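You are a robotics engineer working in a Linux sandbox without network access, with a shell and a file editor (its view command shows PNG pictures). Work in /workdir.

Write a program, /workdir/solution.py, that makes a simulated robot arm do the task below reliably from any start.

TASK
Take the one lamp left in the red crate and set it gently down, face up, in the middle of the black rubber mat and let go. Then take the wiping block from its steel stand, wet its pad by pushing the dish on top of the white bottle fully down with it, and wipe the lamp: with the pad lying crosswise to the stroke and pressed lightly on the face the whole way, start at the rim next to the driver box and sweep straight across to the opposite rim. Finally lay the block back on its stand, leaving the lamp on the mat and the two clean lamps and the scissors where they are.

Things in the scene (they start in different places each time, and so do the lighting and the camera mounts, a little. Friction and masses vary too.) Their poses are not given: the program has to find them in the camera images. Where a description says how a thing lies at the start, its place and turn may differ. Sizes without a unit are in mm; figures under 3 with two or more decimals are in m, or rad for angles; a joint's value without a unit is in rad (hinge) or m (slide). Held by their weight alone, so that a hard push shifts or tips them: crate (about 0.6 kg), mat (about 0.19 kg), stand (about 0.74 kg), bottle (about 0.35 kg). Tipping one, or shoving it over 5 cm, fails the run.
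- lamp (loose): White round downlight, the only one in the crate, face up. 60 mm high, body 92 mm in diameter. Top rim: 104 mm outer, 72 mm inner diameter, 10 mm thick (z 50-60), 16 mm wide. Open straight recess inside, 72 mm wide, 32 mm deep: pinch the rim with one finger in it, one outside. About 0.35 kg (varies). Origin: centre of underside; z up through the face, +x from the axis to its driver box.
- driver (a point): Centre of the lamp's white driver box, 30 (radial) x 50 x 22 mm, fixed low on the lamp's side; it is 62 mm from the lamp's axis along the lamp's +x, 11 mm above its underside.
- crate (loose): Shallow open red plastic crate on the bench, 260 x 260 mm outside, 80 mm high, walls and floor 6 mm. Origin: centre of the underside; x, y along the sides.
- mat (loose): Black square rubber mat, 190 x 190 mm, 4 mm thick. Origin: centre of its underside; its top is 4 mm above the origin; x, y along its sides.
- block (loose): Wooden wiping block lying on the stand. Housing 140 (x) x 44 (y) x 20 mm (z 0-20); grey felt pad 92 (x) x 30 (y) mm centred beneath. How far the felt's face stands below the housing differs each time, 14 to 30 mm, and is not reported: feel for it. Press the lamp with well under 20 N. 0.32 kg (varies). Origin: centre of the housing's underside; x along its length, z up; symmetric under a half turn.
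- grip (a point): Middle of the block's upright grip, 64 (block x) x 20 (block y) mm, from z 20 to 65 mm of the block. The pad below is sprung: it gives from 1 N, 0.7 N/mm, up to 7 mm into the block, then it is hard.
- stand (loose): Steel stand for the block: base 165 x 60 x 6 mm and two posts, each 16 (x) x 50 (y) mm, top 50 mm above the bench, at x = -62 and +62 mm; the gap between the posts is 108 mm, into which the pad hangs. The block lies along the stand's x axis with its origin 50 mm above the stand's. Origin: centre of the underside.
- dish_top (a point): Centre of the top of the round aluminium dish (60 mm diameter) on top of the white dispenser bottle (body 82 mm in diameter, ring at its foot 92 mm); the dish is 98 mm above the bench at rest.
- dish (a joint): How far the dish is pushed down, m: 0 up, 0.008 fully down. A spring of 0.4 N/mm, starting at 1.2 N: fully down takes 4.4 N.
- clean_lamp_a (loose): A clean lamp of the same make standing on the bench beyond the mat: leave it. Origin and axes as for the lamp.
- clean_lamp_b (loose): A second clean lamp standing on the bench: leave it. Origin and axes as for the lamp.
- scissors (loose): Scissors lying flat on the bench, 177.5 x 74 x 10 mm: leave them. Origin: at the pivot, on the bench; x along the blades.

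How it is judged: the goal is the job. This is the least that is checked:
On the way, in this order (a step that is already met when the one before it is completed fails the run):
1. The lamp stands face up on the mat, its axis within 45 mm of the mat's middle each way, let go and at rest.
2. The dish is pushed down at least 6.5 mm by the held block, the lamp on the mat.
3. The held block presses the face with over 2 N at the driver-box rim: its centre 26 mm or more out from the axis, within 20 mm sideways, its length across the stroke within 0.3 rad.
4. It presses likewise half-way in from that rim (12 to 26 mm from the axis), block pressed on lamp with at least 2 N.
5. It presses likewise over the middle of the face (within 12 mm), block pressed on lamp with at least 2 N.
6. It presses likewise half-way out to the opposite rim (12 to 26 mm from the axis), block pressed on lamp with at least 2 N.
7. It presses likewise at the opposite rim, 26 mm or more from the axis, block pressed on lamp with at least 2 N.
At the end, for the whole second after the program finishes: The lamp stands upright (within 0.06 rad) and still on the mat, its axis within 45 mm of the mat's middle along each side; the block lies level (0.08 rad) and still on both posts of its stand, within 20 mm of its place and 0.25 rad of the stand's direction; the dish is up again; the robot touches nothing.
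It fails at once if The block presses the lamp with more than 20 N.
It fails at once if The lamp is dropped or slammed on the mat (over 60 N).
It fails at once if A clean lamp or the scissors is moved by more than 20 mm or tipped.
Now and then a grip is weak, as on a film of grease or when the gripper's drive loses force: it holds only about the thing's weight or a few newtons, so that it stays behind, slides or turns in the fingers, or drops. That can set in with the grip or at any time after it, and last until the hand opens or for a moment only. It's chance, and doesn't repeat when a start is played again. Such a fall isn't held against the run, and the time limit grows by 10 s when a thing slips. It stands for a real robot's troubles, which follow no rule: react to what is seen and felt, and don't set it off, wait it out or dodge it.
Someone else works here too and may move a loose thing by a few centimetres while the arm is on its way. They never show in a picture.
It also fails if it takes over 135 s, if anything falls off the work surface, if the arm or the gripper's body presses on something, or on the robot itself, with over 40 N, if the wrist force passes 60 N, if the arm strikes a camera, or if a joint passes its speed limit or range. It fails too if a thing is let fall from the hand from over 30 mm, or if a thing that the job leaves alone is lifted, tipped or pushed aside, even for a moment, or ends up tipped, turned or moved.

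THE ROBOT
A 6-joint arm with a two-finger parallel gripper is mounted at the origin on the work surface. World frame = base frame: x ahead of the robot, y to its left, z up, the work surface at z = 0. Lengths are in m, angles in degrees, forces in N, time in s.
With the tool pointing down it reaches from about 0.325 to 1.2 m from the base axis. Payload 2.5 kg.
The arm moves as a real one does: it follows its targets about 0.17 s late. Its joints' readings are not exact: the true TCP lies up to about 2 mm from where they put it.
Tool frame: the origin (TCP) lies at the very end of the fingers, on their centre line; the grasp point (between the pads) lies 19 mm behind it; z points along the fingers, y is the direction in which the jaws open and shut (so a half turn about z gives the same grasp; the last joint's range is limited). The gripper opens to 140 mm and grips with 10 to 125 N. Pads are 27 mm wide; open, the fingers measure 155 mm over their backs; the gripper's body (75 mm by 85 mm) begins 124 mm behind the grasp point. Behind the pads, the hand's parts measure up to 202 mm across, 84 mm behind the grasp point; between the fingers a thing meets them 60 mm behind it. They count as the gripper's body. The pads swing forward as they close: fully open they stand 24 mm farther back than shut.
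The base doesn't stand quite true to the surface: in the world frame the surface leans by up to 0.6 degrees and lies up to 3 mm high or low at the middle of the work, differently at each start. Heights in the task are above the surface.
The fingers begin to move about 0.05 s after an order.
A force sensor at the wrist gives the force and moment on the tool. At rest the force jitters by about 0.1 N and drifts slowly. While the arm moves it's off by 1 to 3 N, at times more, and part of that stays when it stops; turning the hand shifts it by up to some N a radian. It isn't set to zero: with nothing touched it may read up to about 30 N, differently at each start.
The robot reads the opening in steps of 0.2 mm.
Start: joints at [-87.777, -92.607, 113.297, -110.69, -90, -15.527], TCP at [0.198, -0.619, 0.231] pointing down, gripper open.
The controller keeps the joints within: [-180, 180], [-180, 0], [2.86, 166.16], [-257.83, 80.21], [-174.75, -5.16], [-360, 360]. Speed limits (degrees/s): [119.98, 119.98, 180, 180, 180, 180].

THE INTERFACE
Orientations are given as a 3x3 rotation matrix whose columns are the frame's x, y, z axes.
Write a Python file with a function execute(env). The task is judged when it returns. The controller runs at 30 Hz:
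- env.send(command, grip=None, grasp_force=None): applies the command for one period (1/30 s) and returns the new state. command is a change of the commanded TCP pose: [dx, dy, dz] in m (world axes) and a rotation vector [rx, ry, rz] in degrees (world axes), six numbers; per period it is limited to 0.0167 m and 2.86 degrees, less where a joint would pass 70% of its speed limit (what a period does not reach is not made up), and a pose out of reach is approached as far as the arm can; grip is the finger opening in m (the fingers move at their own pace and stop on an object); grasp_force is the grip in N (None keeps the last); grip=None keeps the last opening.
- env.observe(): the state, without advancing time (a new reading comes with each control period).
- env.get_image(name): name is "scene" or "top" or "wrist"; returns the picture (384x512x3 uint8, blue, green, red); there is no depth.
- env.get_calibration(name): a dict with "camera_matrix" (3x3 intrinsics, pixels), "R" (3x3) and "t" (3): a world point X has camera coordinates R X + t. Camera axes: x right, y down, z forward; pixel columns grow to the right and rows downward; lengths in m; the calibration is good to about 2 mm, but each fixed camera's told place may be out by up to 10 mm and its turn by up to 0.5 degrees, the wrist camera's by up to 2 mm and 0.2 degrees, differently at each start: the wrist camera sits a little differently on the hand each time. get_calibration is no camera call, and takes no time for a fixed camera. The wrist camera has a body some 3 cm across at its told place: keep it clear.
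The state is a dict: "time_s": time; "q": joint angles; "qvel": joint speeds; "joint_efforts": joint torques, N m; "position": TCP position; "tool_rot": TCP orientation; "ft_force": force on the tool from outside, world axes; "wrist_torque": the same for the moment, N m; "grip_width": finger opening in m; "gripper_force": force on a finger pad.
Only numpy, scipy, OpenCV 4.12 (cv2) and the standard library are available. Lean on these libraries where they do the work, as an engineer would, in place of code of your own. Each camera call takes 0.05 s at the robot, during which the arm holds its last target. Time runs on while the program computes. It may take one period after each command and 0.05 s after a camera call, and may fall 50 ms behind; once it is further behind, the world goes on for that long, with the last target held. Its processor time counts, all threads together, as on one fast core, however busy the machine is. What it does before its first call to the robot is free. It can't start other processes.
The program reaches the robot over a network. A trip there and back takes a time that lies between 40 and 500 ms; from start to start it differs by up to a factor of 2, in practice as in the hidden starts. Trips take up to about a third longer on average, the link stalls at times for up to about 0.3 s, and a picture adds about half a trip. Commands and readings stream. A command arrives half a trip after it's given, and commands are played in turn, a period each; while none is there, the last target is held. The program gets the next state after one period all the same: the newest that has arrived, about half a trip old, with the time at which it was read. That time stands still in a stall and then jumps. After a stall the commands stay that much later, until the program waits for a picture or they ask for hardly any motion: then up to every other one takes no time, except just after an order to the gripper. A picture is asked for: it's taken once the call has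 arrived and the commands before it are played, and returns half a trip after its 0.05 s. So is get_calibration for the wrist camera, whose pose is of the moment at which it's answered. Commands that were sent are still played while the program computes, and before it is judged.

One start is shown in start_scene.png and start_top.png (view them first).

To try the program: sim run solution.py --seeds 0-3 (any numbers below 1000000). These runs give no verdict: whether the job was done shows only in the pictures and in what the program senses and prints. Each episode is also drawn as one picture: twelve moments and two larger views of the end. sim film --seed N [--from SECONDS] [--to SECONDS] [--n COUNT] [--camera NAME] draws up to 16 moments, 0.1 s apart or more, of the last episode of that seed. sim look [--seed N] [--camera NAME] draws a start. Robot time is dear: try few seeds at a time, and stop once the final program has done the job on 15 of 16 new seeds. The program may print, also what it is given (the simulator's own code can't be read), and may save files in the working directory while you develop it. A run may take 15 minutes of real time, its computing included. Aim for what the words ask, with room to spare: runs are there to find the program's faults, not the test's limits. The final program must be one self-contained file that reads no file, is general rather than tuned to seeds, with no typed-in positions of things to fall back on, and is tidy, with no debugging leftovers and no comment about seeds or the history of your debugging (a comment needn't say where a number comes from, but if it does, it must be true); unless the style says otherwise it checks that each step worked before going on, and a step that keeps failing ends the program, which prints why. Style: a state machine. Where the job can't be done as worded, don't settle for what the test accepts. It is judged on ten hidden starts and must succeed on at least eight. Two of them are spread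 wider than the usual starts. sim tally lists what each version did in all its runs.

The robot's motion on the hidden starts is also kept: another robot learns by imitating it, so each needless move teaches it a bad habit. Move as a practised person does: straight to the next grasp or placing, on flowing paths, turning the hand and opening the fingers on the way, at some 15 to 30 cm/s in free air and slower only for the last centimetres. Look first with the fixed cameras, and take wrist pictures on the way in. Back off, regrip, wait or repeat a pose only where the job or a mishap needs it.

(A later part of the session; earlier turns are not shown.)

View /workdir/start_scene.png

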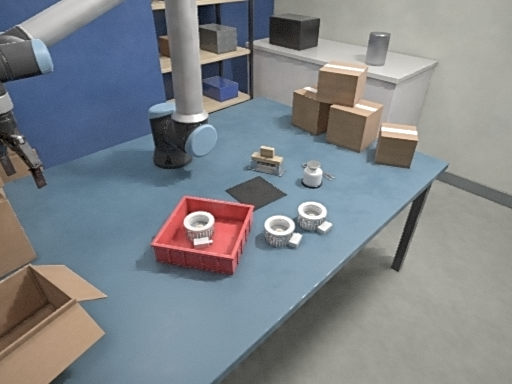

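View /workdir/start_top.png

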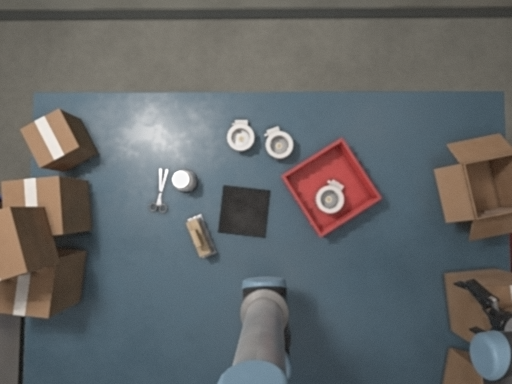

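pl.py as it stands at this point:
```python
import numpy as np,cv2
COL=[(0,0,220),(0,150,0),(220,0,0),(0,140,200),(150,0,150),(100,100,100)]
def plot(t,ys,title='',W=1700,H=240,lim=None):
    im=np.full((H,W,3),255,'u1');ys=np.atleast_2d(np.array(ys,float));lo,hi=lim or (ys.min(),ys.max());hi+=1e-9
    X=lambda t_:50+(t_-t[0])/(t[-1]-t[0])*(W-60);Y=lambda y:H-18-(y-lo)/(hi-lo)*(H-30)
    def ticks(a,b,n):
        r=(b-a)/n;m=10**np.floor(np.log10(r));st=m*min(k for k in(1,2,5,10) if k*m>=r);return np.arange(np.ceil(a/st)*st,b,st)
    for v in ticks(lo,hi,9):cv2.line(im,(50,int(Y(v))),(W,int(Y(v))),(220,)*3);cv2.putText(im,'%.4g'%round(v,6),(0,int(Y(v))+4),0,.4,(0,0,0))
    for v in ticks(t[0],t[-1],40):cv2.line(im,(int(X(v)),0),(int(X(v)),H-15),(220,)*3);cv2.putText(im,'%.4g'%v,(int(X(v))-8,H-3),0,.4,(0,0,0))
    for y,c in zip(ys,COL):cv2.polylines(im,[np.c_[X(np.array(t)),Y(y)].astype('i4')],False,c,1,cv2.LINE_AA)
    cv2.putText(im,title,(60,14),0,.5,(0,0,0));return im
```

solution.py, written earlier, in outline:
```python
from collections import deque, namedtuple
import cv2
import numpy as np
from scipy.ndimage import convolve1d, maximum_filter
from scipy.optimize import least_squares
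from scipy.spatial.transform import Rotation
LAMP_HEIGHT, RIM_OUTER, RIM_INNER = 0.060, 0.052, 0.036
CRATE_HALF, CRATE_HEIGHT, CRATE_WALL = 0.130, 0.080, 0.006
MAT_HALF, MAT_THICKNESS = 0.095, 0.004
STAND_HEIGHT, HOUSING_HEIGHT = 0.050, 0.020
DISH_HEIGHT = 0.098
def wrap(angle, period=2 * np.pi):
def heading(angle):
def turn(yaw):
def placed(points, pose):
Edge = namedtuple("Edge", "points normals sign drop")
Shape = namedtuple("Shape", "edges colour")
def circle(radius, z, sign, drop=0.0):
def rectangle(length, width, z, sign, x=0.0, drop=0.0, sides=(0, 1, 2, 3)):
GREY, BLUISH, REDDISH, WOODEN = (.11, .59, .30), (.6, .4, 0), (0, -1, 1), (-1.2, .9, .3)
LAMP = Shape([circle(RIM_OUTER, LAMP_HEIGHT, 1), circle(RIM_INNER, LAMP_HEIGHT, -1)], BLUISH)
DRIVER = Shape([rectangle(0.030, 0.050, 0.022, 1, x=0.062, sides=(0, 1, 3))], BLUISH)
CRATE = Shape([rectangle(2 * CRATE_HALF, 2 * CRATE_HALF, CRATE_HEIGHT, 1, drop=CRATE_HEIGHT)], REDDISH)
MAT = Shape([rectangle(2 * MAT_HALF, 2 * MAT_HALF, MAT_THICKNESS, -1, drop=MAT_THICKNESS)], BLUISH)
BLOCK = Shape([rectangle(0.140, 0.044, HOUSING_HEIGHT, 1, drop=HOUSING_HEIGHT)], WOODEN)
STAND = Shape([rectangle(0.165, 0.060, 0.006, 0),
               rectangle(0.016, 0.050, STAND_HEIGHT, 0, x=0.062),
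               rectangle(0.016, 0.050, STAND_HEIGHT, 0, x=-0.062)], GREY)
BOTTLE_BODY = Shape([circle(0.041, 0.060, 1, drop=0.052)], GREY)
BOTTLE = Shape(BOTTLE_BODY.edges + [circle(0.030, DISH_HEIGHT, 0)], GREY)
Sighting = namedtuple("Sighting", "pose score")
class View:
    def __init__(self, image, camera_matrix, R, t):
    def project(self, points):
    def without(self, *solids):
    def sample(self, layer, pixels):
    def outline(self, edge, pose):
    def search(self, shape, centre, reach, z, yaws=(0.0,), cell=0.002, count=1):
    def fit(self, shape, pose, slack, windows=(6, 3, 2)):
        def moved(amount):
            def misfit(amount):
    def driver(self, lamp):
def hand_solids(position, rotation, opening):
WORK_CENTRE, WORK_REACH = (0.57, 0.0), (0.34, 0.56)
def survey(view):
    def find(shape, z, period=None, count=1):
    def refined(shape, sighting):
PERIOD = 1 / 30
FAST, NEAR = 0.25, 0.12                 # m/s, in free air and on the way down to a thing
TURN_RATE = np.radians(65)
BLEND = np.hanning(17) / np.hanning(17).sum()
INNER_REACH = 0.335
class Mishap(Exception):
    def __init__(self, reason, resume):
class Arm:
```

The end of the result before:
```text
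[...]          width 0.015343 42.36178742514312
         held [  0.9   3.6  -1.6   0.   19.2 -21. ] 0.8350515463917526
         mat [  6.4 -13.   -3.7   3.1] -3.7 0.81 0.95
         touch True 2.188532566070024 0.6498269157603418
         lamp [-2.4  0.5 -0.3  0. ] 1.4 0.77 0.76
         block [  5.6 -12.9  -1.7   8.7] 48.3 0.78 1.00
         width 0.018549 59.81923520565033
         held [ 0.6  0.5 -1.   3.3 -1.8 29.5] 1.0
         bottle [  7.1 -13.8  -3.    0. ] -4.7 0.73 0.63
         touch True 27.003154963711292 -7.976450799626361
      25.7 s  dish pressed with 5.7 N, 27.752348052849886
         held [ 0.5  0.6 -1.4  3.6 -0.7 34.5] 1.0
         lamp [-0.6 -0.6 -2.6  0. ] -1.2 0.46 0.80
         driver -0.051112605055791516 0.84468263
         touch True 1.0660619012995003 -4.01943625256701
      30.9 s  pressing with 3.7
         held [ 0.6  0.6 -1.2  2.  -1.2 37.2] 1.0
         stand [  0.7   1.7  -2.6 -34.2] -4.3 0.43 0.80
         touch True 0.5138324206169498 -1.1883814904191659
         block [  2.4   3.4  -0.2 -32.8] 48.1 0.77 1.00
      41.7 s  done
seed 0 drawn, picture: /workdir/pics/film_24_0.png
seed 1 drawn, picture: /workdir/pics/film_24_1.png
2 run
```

```bash
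cd /workdir; cat > show.py <<'E'
import sys,pickle
from pl import *
import solution as S
def load(s): return pickle.load(open(f'data/s{s}.pkl','rb'))
def view(L,i):
    n,im,s,_=L['pics'][i]
    if n!='wrist': return S.View(im,**L['cal'][n])
    c=L['cal']['wrist'];s0=L['s0'];R=c['R']@s0['tool_rot']@s['tool_rot'].T;t=c['R']@s0['position']+c['t']
    return S.View(im,c['camera_matrix'],R,t-R@s['position'])
def pics(L):
    out=[]
    for i,(n,im,s,_) in enumerate(L['pics']):
        V=view(L,i);I=im.copy()
        for j,nm,p0,p,sc in L['loc']:
            if j==i and nm:
                for e in getattr(S,nm[0]).edges:
                    for q in V.project(S.placed(V.outline(e,p),p)): cv2.circle(I,tuple(np.round(q).astype(int)),0,(0,255,0),-1)
        cv2.putText(I,'%d: %.1f'%(i,s['time_s']),(5,15),0,.5,(255,255,255));out.append(I)
    while len(out)%4: out.append(out[0]*0)
    return np.vstack([np.hstack(out[i:i+4]) for i in range(0,len(out),4)])
def traces(L,a=0,b=999):
    C=L['s0']['position']+np.cumsum([c[:3] for c,g,s in L['log']],0);g=lambda k:np.array([s[k] for c,_,s in L['log']])
    t=g('time_s');m=(t>=a)&(t<=b);t=t[m];F=(g('ft_force')-L['s0']['ft_force'])[m];P=g('position')[m]
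    M=(g('wrist_torque')-L['s0']['wrist_torque'])[m]
    v=np.r_[0,np.linalg.norm(np.diff(P,axis=0),axis=1)/np.maximum(np.diff(t),.03)]
    return np.vstack([plot(t,F.T,'F',H=300),plot(t,M.T,'M',H=150),plot(t,[P[:,2]*1000,C[m,2]*1000],'z',H=260),plot(t,v,'v',H=130),plot(t,g('grip_width')[m]*1000,'w',H=160,lim=(0,50)),plot(t,g('gripper_force')[m],'gf',H=120)])
if __name__=='__main__':
    L=load(sys.argv[1]);cv2.imwrite('a.png',pics(L));cv2.imwrite('b.png',traces(L,*map(float,sys.argv[2:])))
E
python3 show.py 0
```

View /workdir/a.png

View /workdir/b.png

View /workdir/pics/film_24_0.png

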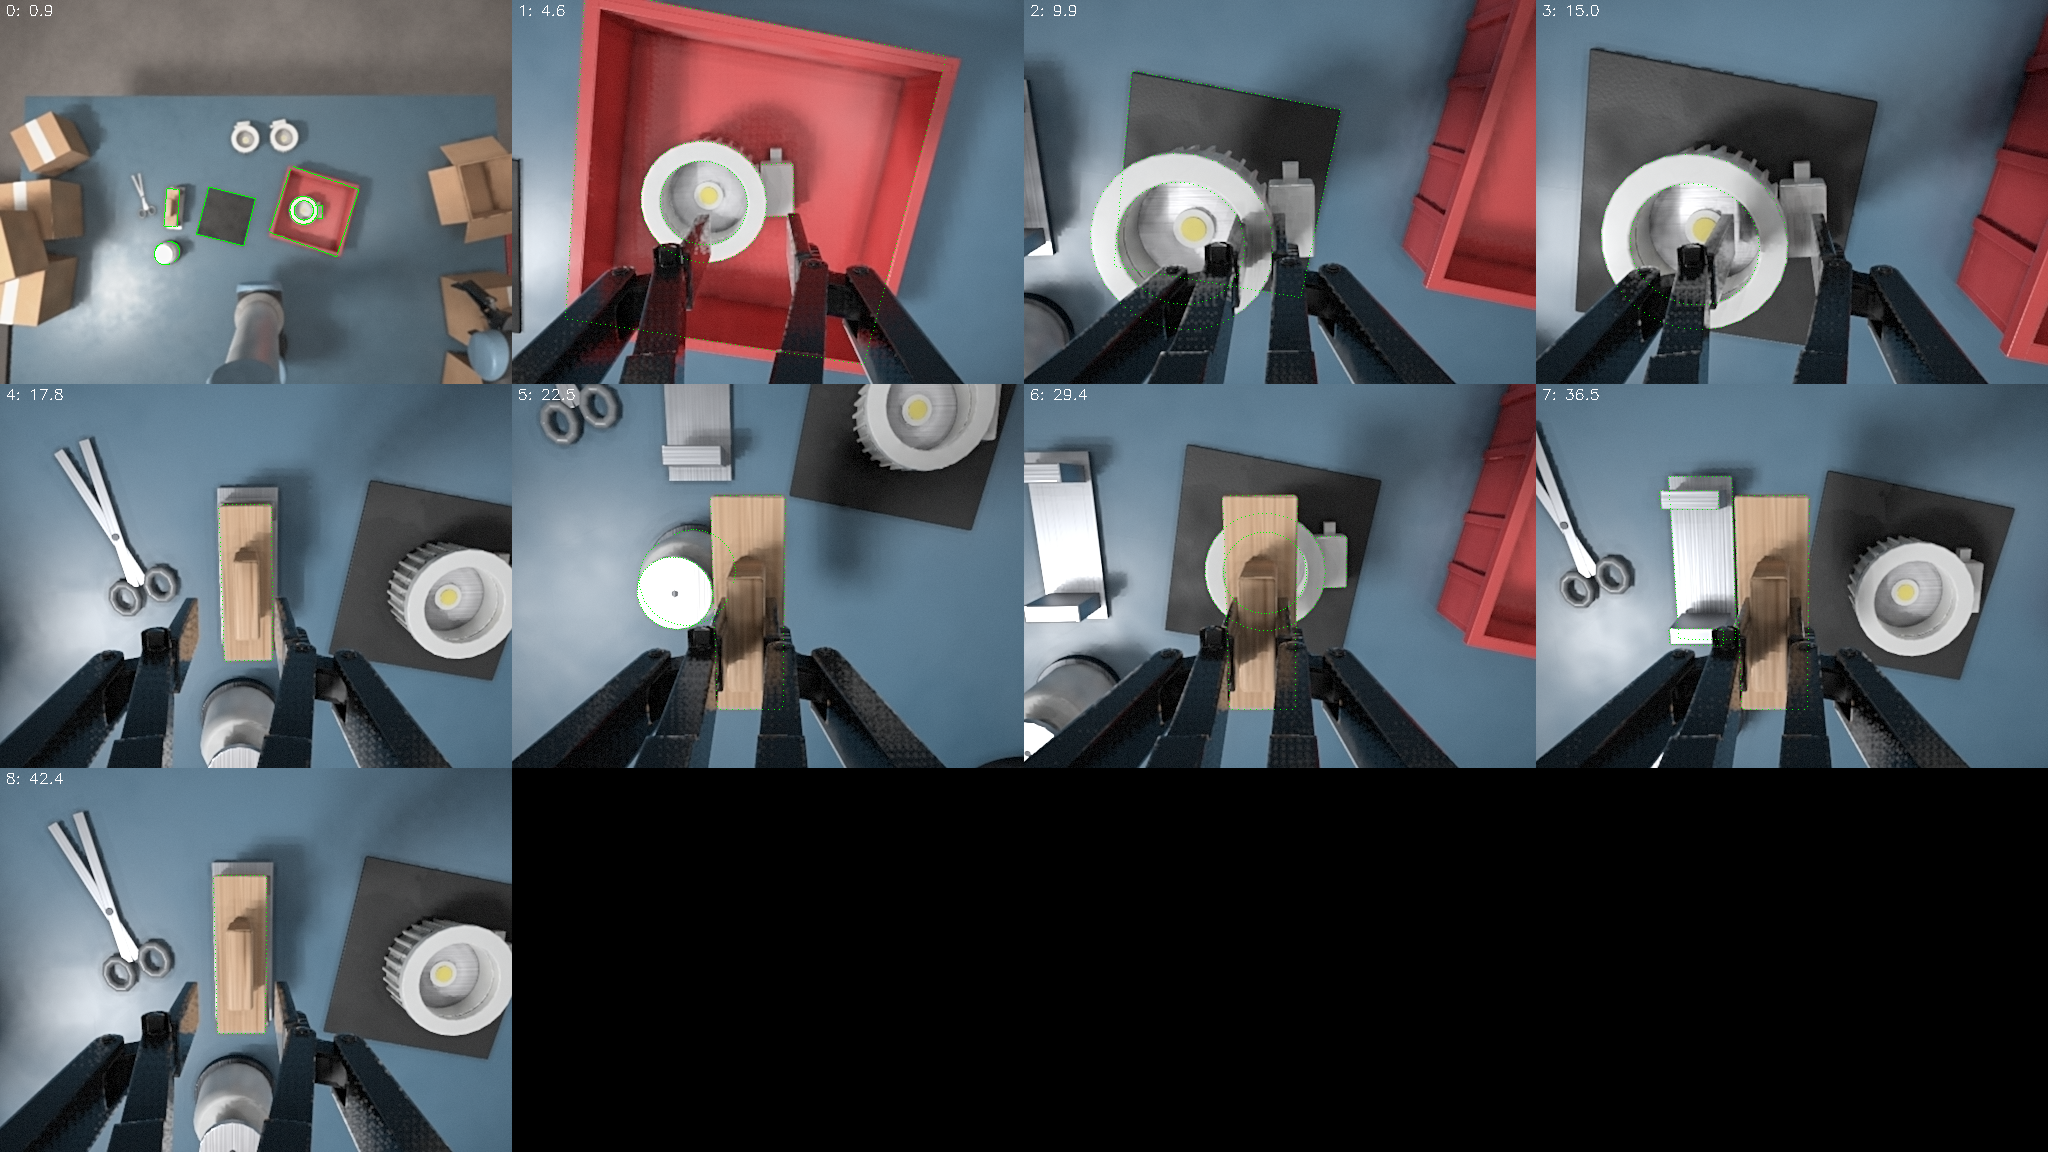

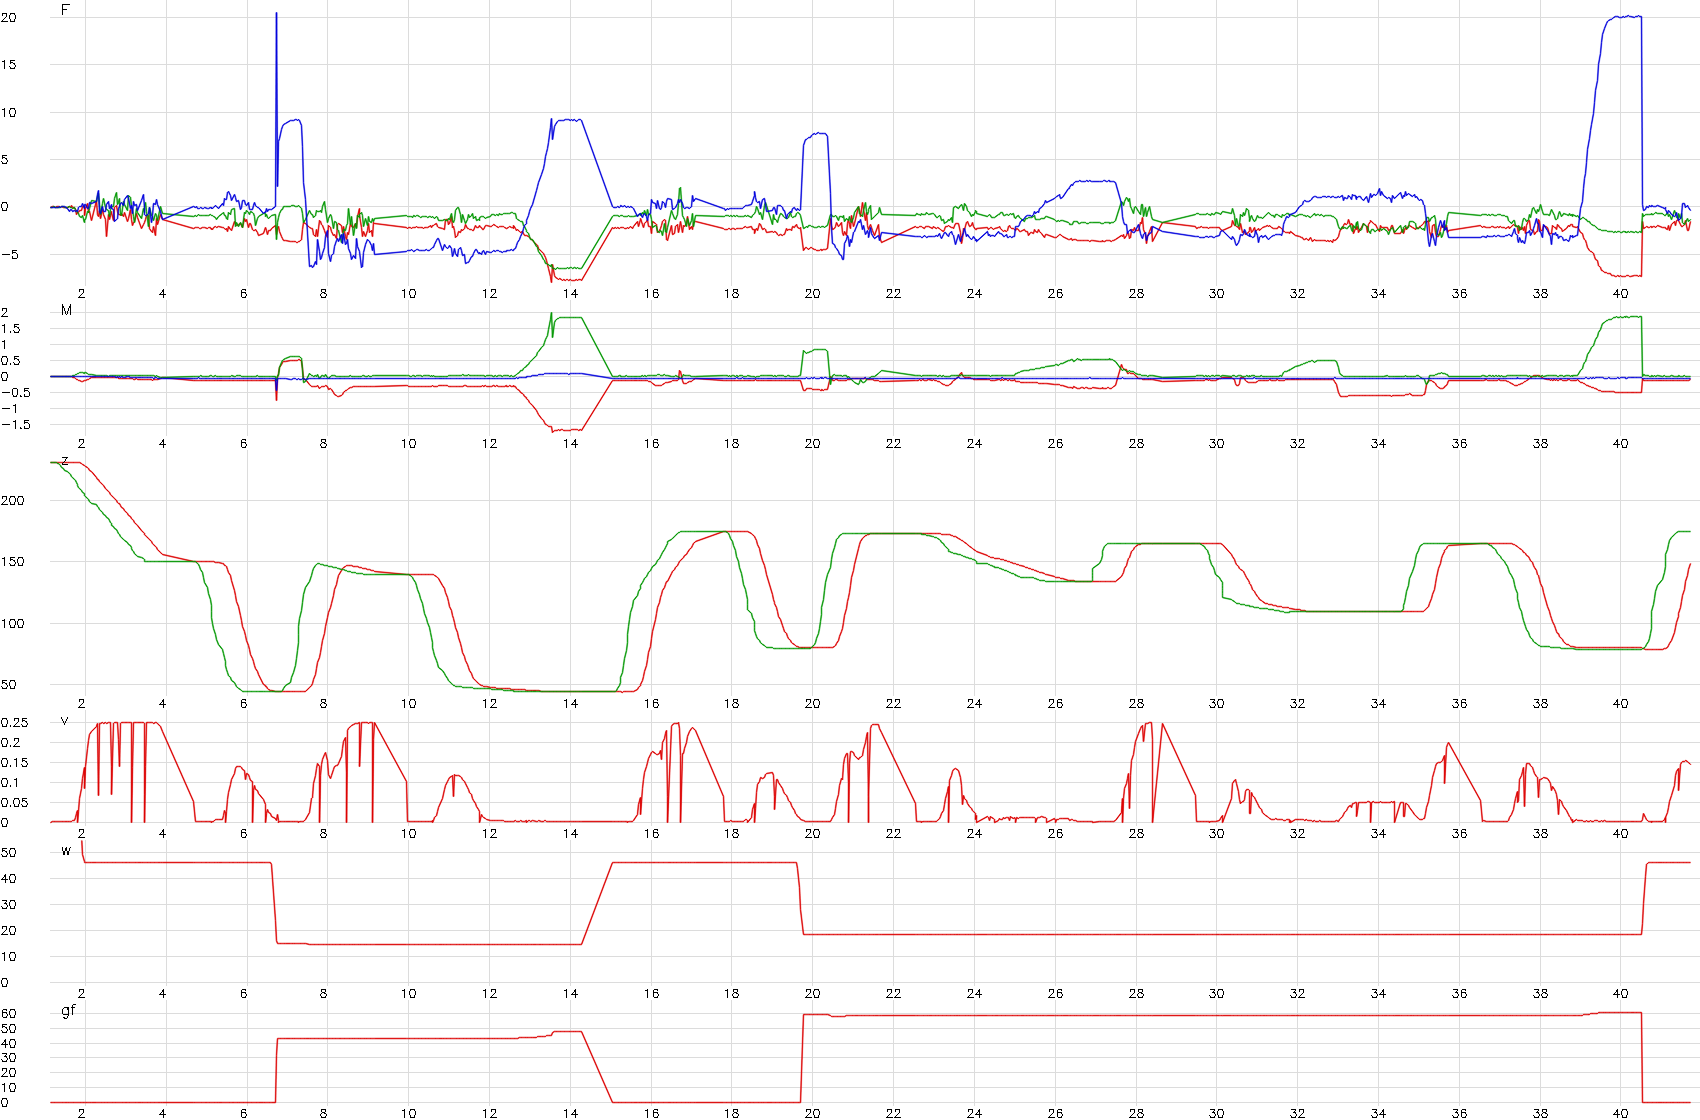

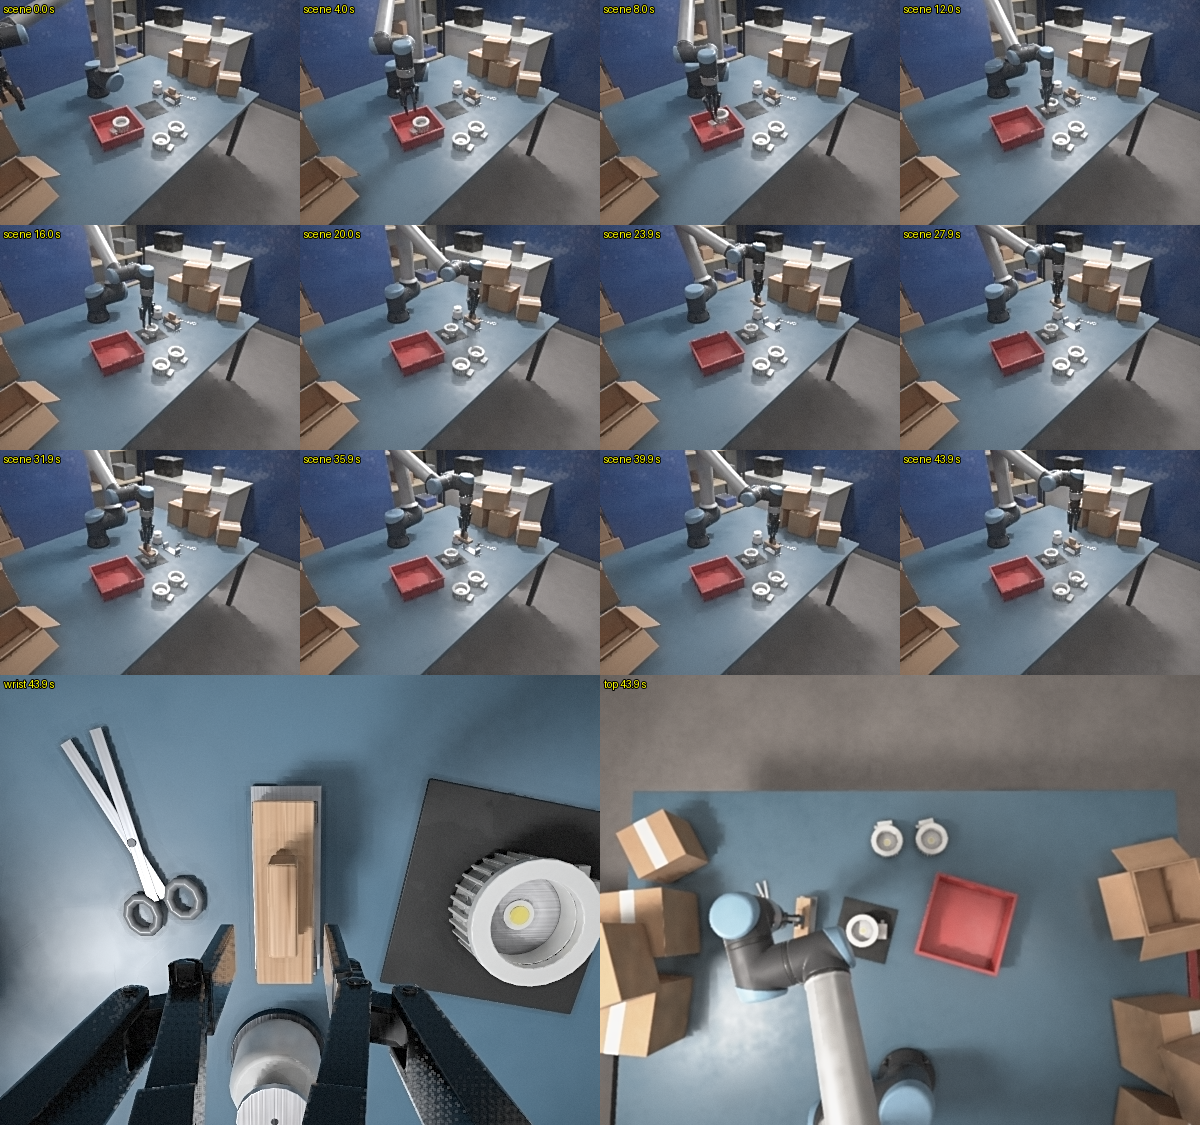

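```bash
cd /workdir; python3 show.py 1; python3 - <<'E'
from show import *
L=load(1);C=L['s0']['position']+np.cumsum([c[:3] for c,g,s in L['log']],0)
for (c,g,s),cc in zip(L['log'],C):
    t=s['time_s']
    if 5.6<t<6.6 or 11.3<t<12.8 or 23.6<t<25.8: print('%.2f %.2f %.2f'%(t,cc[2]*1e3,s['position'][2]*1e3),np.round(s['ft_force']-L['s0']['ft_force'],1),g,round(s['grip_width'],4),round(s['gripper_force'],1))
E
```

View /workdir/b.png

```text
5.61 49.59 98.41 [-0.1  0.3 -0.3] None 0.046 0.0
5.64 47.88 94.06 [ 0.7  0.  -0.4] None 0.046 0.0
5.67 46.36 89.97 [ 0.3 -0.1 -0.8] None 0.046 0.0
5.72 45.06 85.26 [-0.7 -0.1 -1.1] None 0.046 0.0
5.75 44.01 81.65 [-0.   1.2 -0.5] None 0.046 0.0
5.78 43.20 78.12 [ 0.1  0.3 -0.6] None 0.046 0.0
5.82 42.62 74.66 [-0.6 -0.  -0.6] None 0.046 0.0
5.82 42.25 74.66 [-0.6 -0.  -0.6] None 0.046 0.0
5.84 42.04 72.19 [ 0.1 -0.  -0.1] None 0.046 0.0
5.88 41.94 69.01 [-0.2 -0.1 -0.1] None 0.046 0.0
5.91 41.90 65.95 [-0.8  0.6 -0.6] None 0.046 0.0
5.94 41.89 63.06 [-0.4 -0.1 -0.5] None 0.046 0.0
6.01 41.89 58.33 [-0.5 -0.  -0.2] 0.0 0.046 0.0
6.04 41.89 56.52 [-0.1 -0.4  0.2] None 0.046 0.0
6.08 41.89 54.86 [ 0.2 -0.6  0.6] None 0.046 0.0
6.11 41.89 53.16 [-0.2  0.5  0. ] None 0.046 0.0
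6.14 41.89 51.54 [0.  0.3 0.1] None 0.046 0.0
6.17 41.89 49.90 [-0.4 -0.1  0. ] None 0.046 0.0
6.21 41.89 48.42 [-0.3  0.2  0.1] None 0.046 0.0
6.26 41.89 46.41 [-0.1  0.3  0.2] None 0.046 0.0
6.29 41.89 45.32 [ 0.  -0.1 -0.3] None 0.046 0.0
6.33 41.89 44.40 [-0.4 -0.1 -0.5] None 0.046 0.0
6.36 41.89 43.67 [-0.3  0.1 -0.4] None 0.046 0.0
6.39 41.89 43.13 [-0.4  0.1 -0.2] None 0.046 0.0
6.42 41.89 42.77 [ 0.1  0.2 -0. ] None 0.0419 0.0
6.46 41.89 42.48 [-0.3 -0.  -0.2] None 0.0341 0.0
6.47 41.89 42.35 [-0.  -0.1 -0.2] None 0.03 0.0
6.50 41.89 42.26 [-0.1 -0.2 -0.2] None 0.0236 0.0
6.53 41.89 42.18 [-0.1 -0.6 11.6] None 0.016 35.2
6.57 41.89 42.41 [ 1.3 -0.4  3. ] None 0.0153 42.5
11.31 50.70 99.78 [ 0.2  2.6 -3. ] None 0.0149 44.0
11.34 48.93 95.92 [ 0.4  2.5 -3.2] None 0.0149 44.0
11.38 47.41 91.97 [ 0.8  1.7 -2.9] None 0.0149 44.0
11.38 46.12 91.97 [ 0.8  1.7 -2.9] None 0.0149 44.0
11.38 45.07 91.97 [ 0.8  1.7 -2.9] None 0.0149 44.0
11.38 44.26 91.97 [ 0.8  1.7 -2.9] None 0.0149 44.0
11.41 43.65 88.04 [ 1.1  1.6 -4.7] None 0.0149 44.0
11.44 43.24 84.20 [ 0.3  0.6 -4. ] None 0.0149 44.0
11.47 42.96 80.38 [ 0.9  1.1 -4.4] None 0.0149 44.0
11.60 42.78 67.08 [-0.3  1.4 -3.9] None 0.0149 44.0
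11.63 42.65 63.93 [-0.1  1.  -3.8] None 0.0149 44.0
11.64 42.55 63.19 [ 0.3  0.7 -3.8] None 0.0149 44.0
11.68 42.45 60.32 [ 0.2  0.7 -4.2] None 0.0149 44.0
11.71 42.35 57.68 [ 0.5  0.7 -4.1] None 0.0149 44.0
11.74 42.25 55.21 [ 0.9  0.8 -3.6] None 0.0149 44.0
11.81 42.15 51.27 [ 0.5  1.6 -3.9] None 0.0149 44.0
11.84 42.05 49.68 [ 0.4  1.2 -3.1] None 0.0149 44.0
11.88 41.95 48.29 [ 0.1  1.4 -3.3] None 0.0149 44.0
11.90 41.85 47.34 [ 0.5  1.7 -3.1] None 0.0149 44.0
11.92 41.75 46.79 [ 0.6  1.6 -3.6] None 0.0149 44.0
11.95 41.65 45.79 [ 0.8  1.2 -3.6] None 0.0149 44.0
11.98 41.55 45.02 [ 0.8  0.9 -3.8] None 0.0149 44.0
12.02 41.45 44.39 [ 1.1  1.1 -3.8] None 0.0149 44.0
12.05 41.35 43.90 [ 0.8  1.3 -3.6] None 0.0149 44.0
12.08 41.25 43.48 [ 0.8  1.4 -3.9] None 0.0149 44.0
12.12 41.15 43.18 [ 0.7  1.5 -3.7] None 0.0149 44.0
12.15 41.05 42.94 [ 0.6  1.4 -3.7] None 0.0149 44.0
12.22 40.95 42.52 [ 0.8  1.4 -3.4] None 0.0149 44.0
12.25 40.85 42.37 [ 0.6  1.6 -3.5] None 0.0149 44.0
12.28 40.75 42.23 [ 0.6  1.4 -3.5] None 0.0149 44.0
12.30 40.65 42.18 [ 0.6  1.5 -3.3] None 0.0149 44.0
12.30 40.55 42.18 [ 0.6  1.5 -3.3] None 0.0149 44.0
12.32 40.45 42.06 [ 0.7  1.3 -3.5] None 0.0149 44.0
12.36 40.35 41.98 [ 0.6  1.4 -3.4] None 0.0149 44.0
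12.39 40.25 41.84 [ 0.7  1.3 -3.4] None 0.0149 44.0
12.43 40.15 41.73 [ 0.4  1.6 -2.8] None 0.0149 44.0
12.50 40.05 41.56 [ 0.2  2.3 -1.9] None 0.0149 44.0
12.53 39.95 41.49 [ 0.1  2.4 -1.5] None 0.0149 44.1
12.57 39.95 41.38 [ 0.2  2.7 -1.1] None 0.0149 44.1
12.58 39.95 41.36 [ 0.2  2.9 -1.1] None 0.0149 44.1
12.62 39.95 41.27 [ 0.1  3.1 -0.5] None 0.0149 44.1
12.65 39.95 41.22 [-0.   3.4  0. ] None 0.0149 44.2
12.68 39.95 41.14 [-0.1  3.6  0.4] None 0.0149 44.2
12.72 39.95 41.05 [-0.3  3.7  0.9] None 0.0149 44.3
12.75 39.95 40.95 [-0.5  4.   1.4] None 0.0149 44.3
12.78 39.95 40.90 [-1.9  4.3  4.9] None 0.0149 44.5
23.61 145.33 153.17 [ 0.5  1.4 -2.7] None 0.0183 58.5
23.64 144.93 152.41 [ 0.2  1.4 -3. ] None 0.0183 58.5
23.71 144.53 151.25 [ 0.7  1.3 -2.9] None 0.0183 58.5
23.74 144.13 150.69 [ 0.5  1.2 -2.8] None 0.0183 58.5
23.77 143.73 150.26 [ 0.6  1.3 -2.6] None 0.0183 58.5
23.81 143.33 149.80 [ 0.6  1.  -2.7] None 0.0183 58.5
23.82 142.93 149.70 [ 0.6  1.  -2.7] None 0.0183 58.5
23.85 142.53 149.28 [ 0.6  1.2 -2.6] None 0.0183 58.5
23.88 142.13 148.84 [ 0.6  1.6 -2.7] None 0.0183 58.5
23.92 141.73 148.42 [ 0.5  1.2 -2.7] None 0.0183 58.5
23.98 141.33 147.72 [ 0.9  1.7 -2.6] None 0.0183 58.5
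24.01 140.93 147.31 [ 0.4  1.7 -1.8] None 0.0183 58.5
24.04 140.53 146.94 [ 0.4  1.6 -1.6] None 0.0183 58.5
24.07 140.13 146.58 [ 0.1  1.4 -1.4] None 0.0183 58.5
24.11 139.73 146.19 [ 0.1  1.3 -1.3] None 0.0183 58.5
24.14 139.33 145.82 [-0.   1.5 -1.1] None 0.0183 58.5
24.18 139.33 145.44 [ 0.1  1.3 -0.6] None 0.0183 58.5
24.21 139.32 145.00 [ 0.1  1.2 -0.7] None 0.0183 58.5
24.21 139.29 145.00 [ 0.1  1.2 -0.7] None 0.0183 58.5
24.21 139.22 145.00 [ 0.1  1.2 -0.7] None 0.0183 58.5
24.21 139.12 145.00 [ 0.1  1.2 -0.7] None 0.0183 58.5
24.23 138.96 144.73 [ 0.   1.3 -0.8] None 0.0183 58.6
24.27 138.74 144.34 [ 0.3  1.2 -0.5] None 0.0183 58.6
24.30 138.46 143.96 [ 0.4  1.1 -0.5] None 0.0183 58.6
24.33 138.12 143.56 [ 0.1  0.8 -0.5] None 0.0183 58.6
24.47 137.72 141.97 [ 0.1  1.2 -0.1] None 0.0183 58.7
24.48 137.29 141.90 [ 0.1  1.2 -0.3] None 0.0183 58.7
24.51 136.82 141.46 [ 0.3  1.2 -0.2] None 0.0183 58.7
24.54 136.33 141.13 [ 0.1  1.1 -0.2] None 0.0183 58.7
24.57 135.84 140.75 [-0.2  1.1  0. ] None 0.0183 58.7
24.64 135.36 140.04 [-0.   1.3 -0. ] None 0.0183 58.7
24.68 134.92 139.78 [-0.1  1.4  0.1] None 0.0183 58.7
24.71 134.51 139.56 [-0.2  1.4  0.3] None 0.0183 58.7
24.73 134.15 139.40 [0.  1.4 0.4] None 0.0183 58.8
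24.73 133.85 139.40 [0.  1.4 0.4] None 0.0183 58.8
24.76 133.61 139.30 [-0.   1.3  0.3] None 0.0183 58.8
24.79 133.43 139.13 [-0.   1.3  0.4] None 0.0183 58.8
24.82 133.31 138.99 [-0.2  1.3  0.6] None 0.0183 58.8
24.86 133.23 138.82 [-0.1  1.1  0.9] None 0.0183 58.8
24.93 133.19 138.27 [-0.2  1.2  0.8] None 0.0183 58.8
24.96 133.17 137.92 [-0.   1.1  0.7] None 0.0183 58.8
24.99 133.16 137.54 [0.  1.1 0.7] None 0.0183 58.8
25.02 133.16 137.25 [-0.2  0.9  1.1] None 0.0183 58.8
25.05 133.16 136.81 [-0.4  1.1  1.2] None 0.0183 58.8
25.08 133.16 136.36 [-0.   1.2  1.5] None 0.0183 58.9
25.12 133.16 135.94 [-0.1  1.1  1.6] None 0.0183 58.9
25.13 133.16 135.70 [-0.1  1.4  1.5] None 0.0183 58.9
25.15 133.16 135.50 [-0.1  1.2  1.5] None 0.0183 58.9
25.18 133.16 135.11 [-0.3  1.2  1.7] None 0.0183 58.9
25.22 133.16 134.74 [-0.4  1.2  2.1] None 0.0183 59.0
25.25 133.16 134.39 [-0.6  1.1  2.3] None 0.0183 59.0
25.32 133.16 133.90 [-0.6  1.   2.7] None 0.0183 59.0
25.36 133.16 133.74 [-0.8  1.1  2.6] None 0.0183 59.1
25.39 133.16 133.64 [-0.9  1.1  2.8] None 0.0183 59.1
25.44 133.16 133.47 [-1.   0.9  2.9] None 0.0183 59.1
25.48 133.16 133.46 [-0.8  1.   2.9] None 0.0183 59.1
25.51 133.16 133.38 [-0.8  1.1  2.8] None 0.0183 59.1
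25.52 133.16 133.39 [-0.9  1.   2.9] None 0.0183 59.1
25.52 133.16 133.39 [-0.9  1.   2.9] None 0.0183 59.1
25.54 133.16 133.37 [-1.   0.9  2.8] None 0.0183 59.1
25.57 133.16 133.37 [-0.9  1.   3. ] None 0.0183 59.1
25.61 133.16 133.39 [-0.9  1.1  3. ] None 0.0183 59.1
25.64 133.16 133.34 [-0.8  0.9  3. ] None 0.0183 59.1
25.73 133.16 133.35 [-0.8  1.   3. ] None 0.0183 59.1
25.76 133.20 133.34 [-0.9  0.9  3. ] None 0.0183 59.1
```

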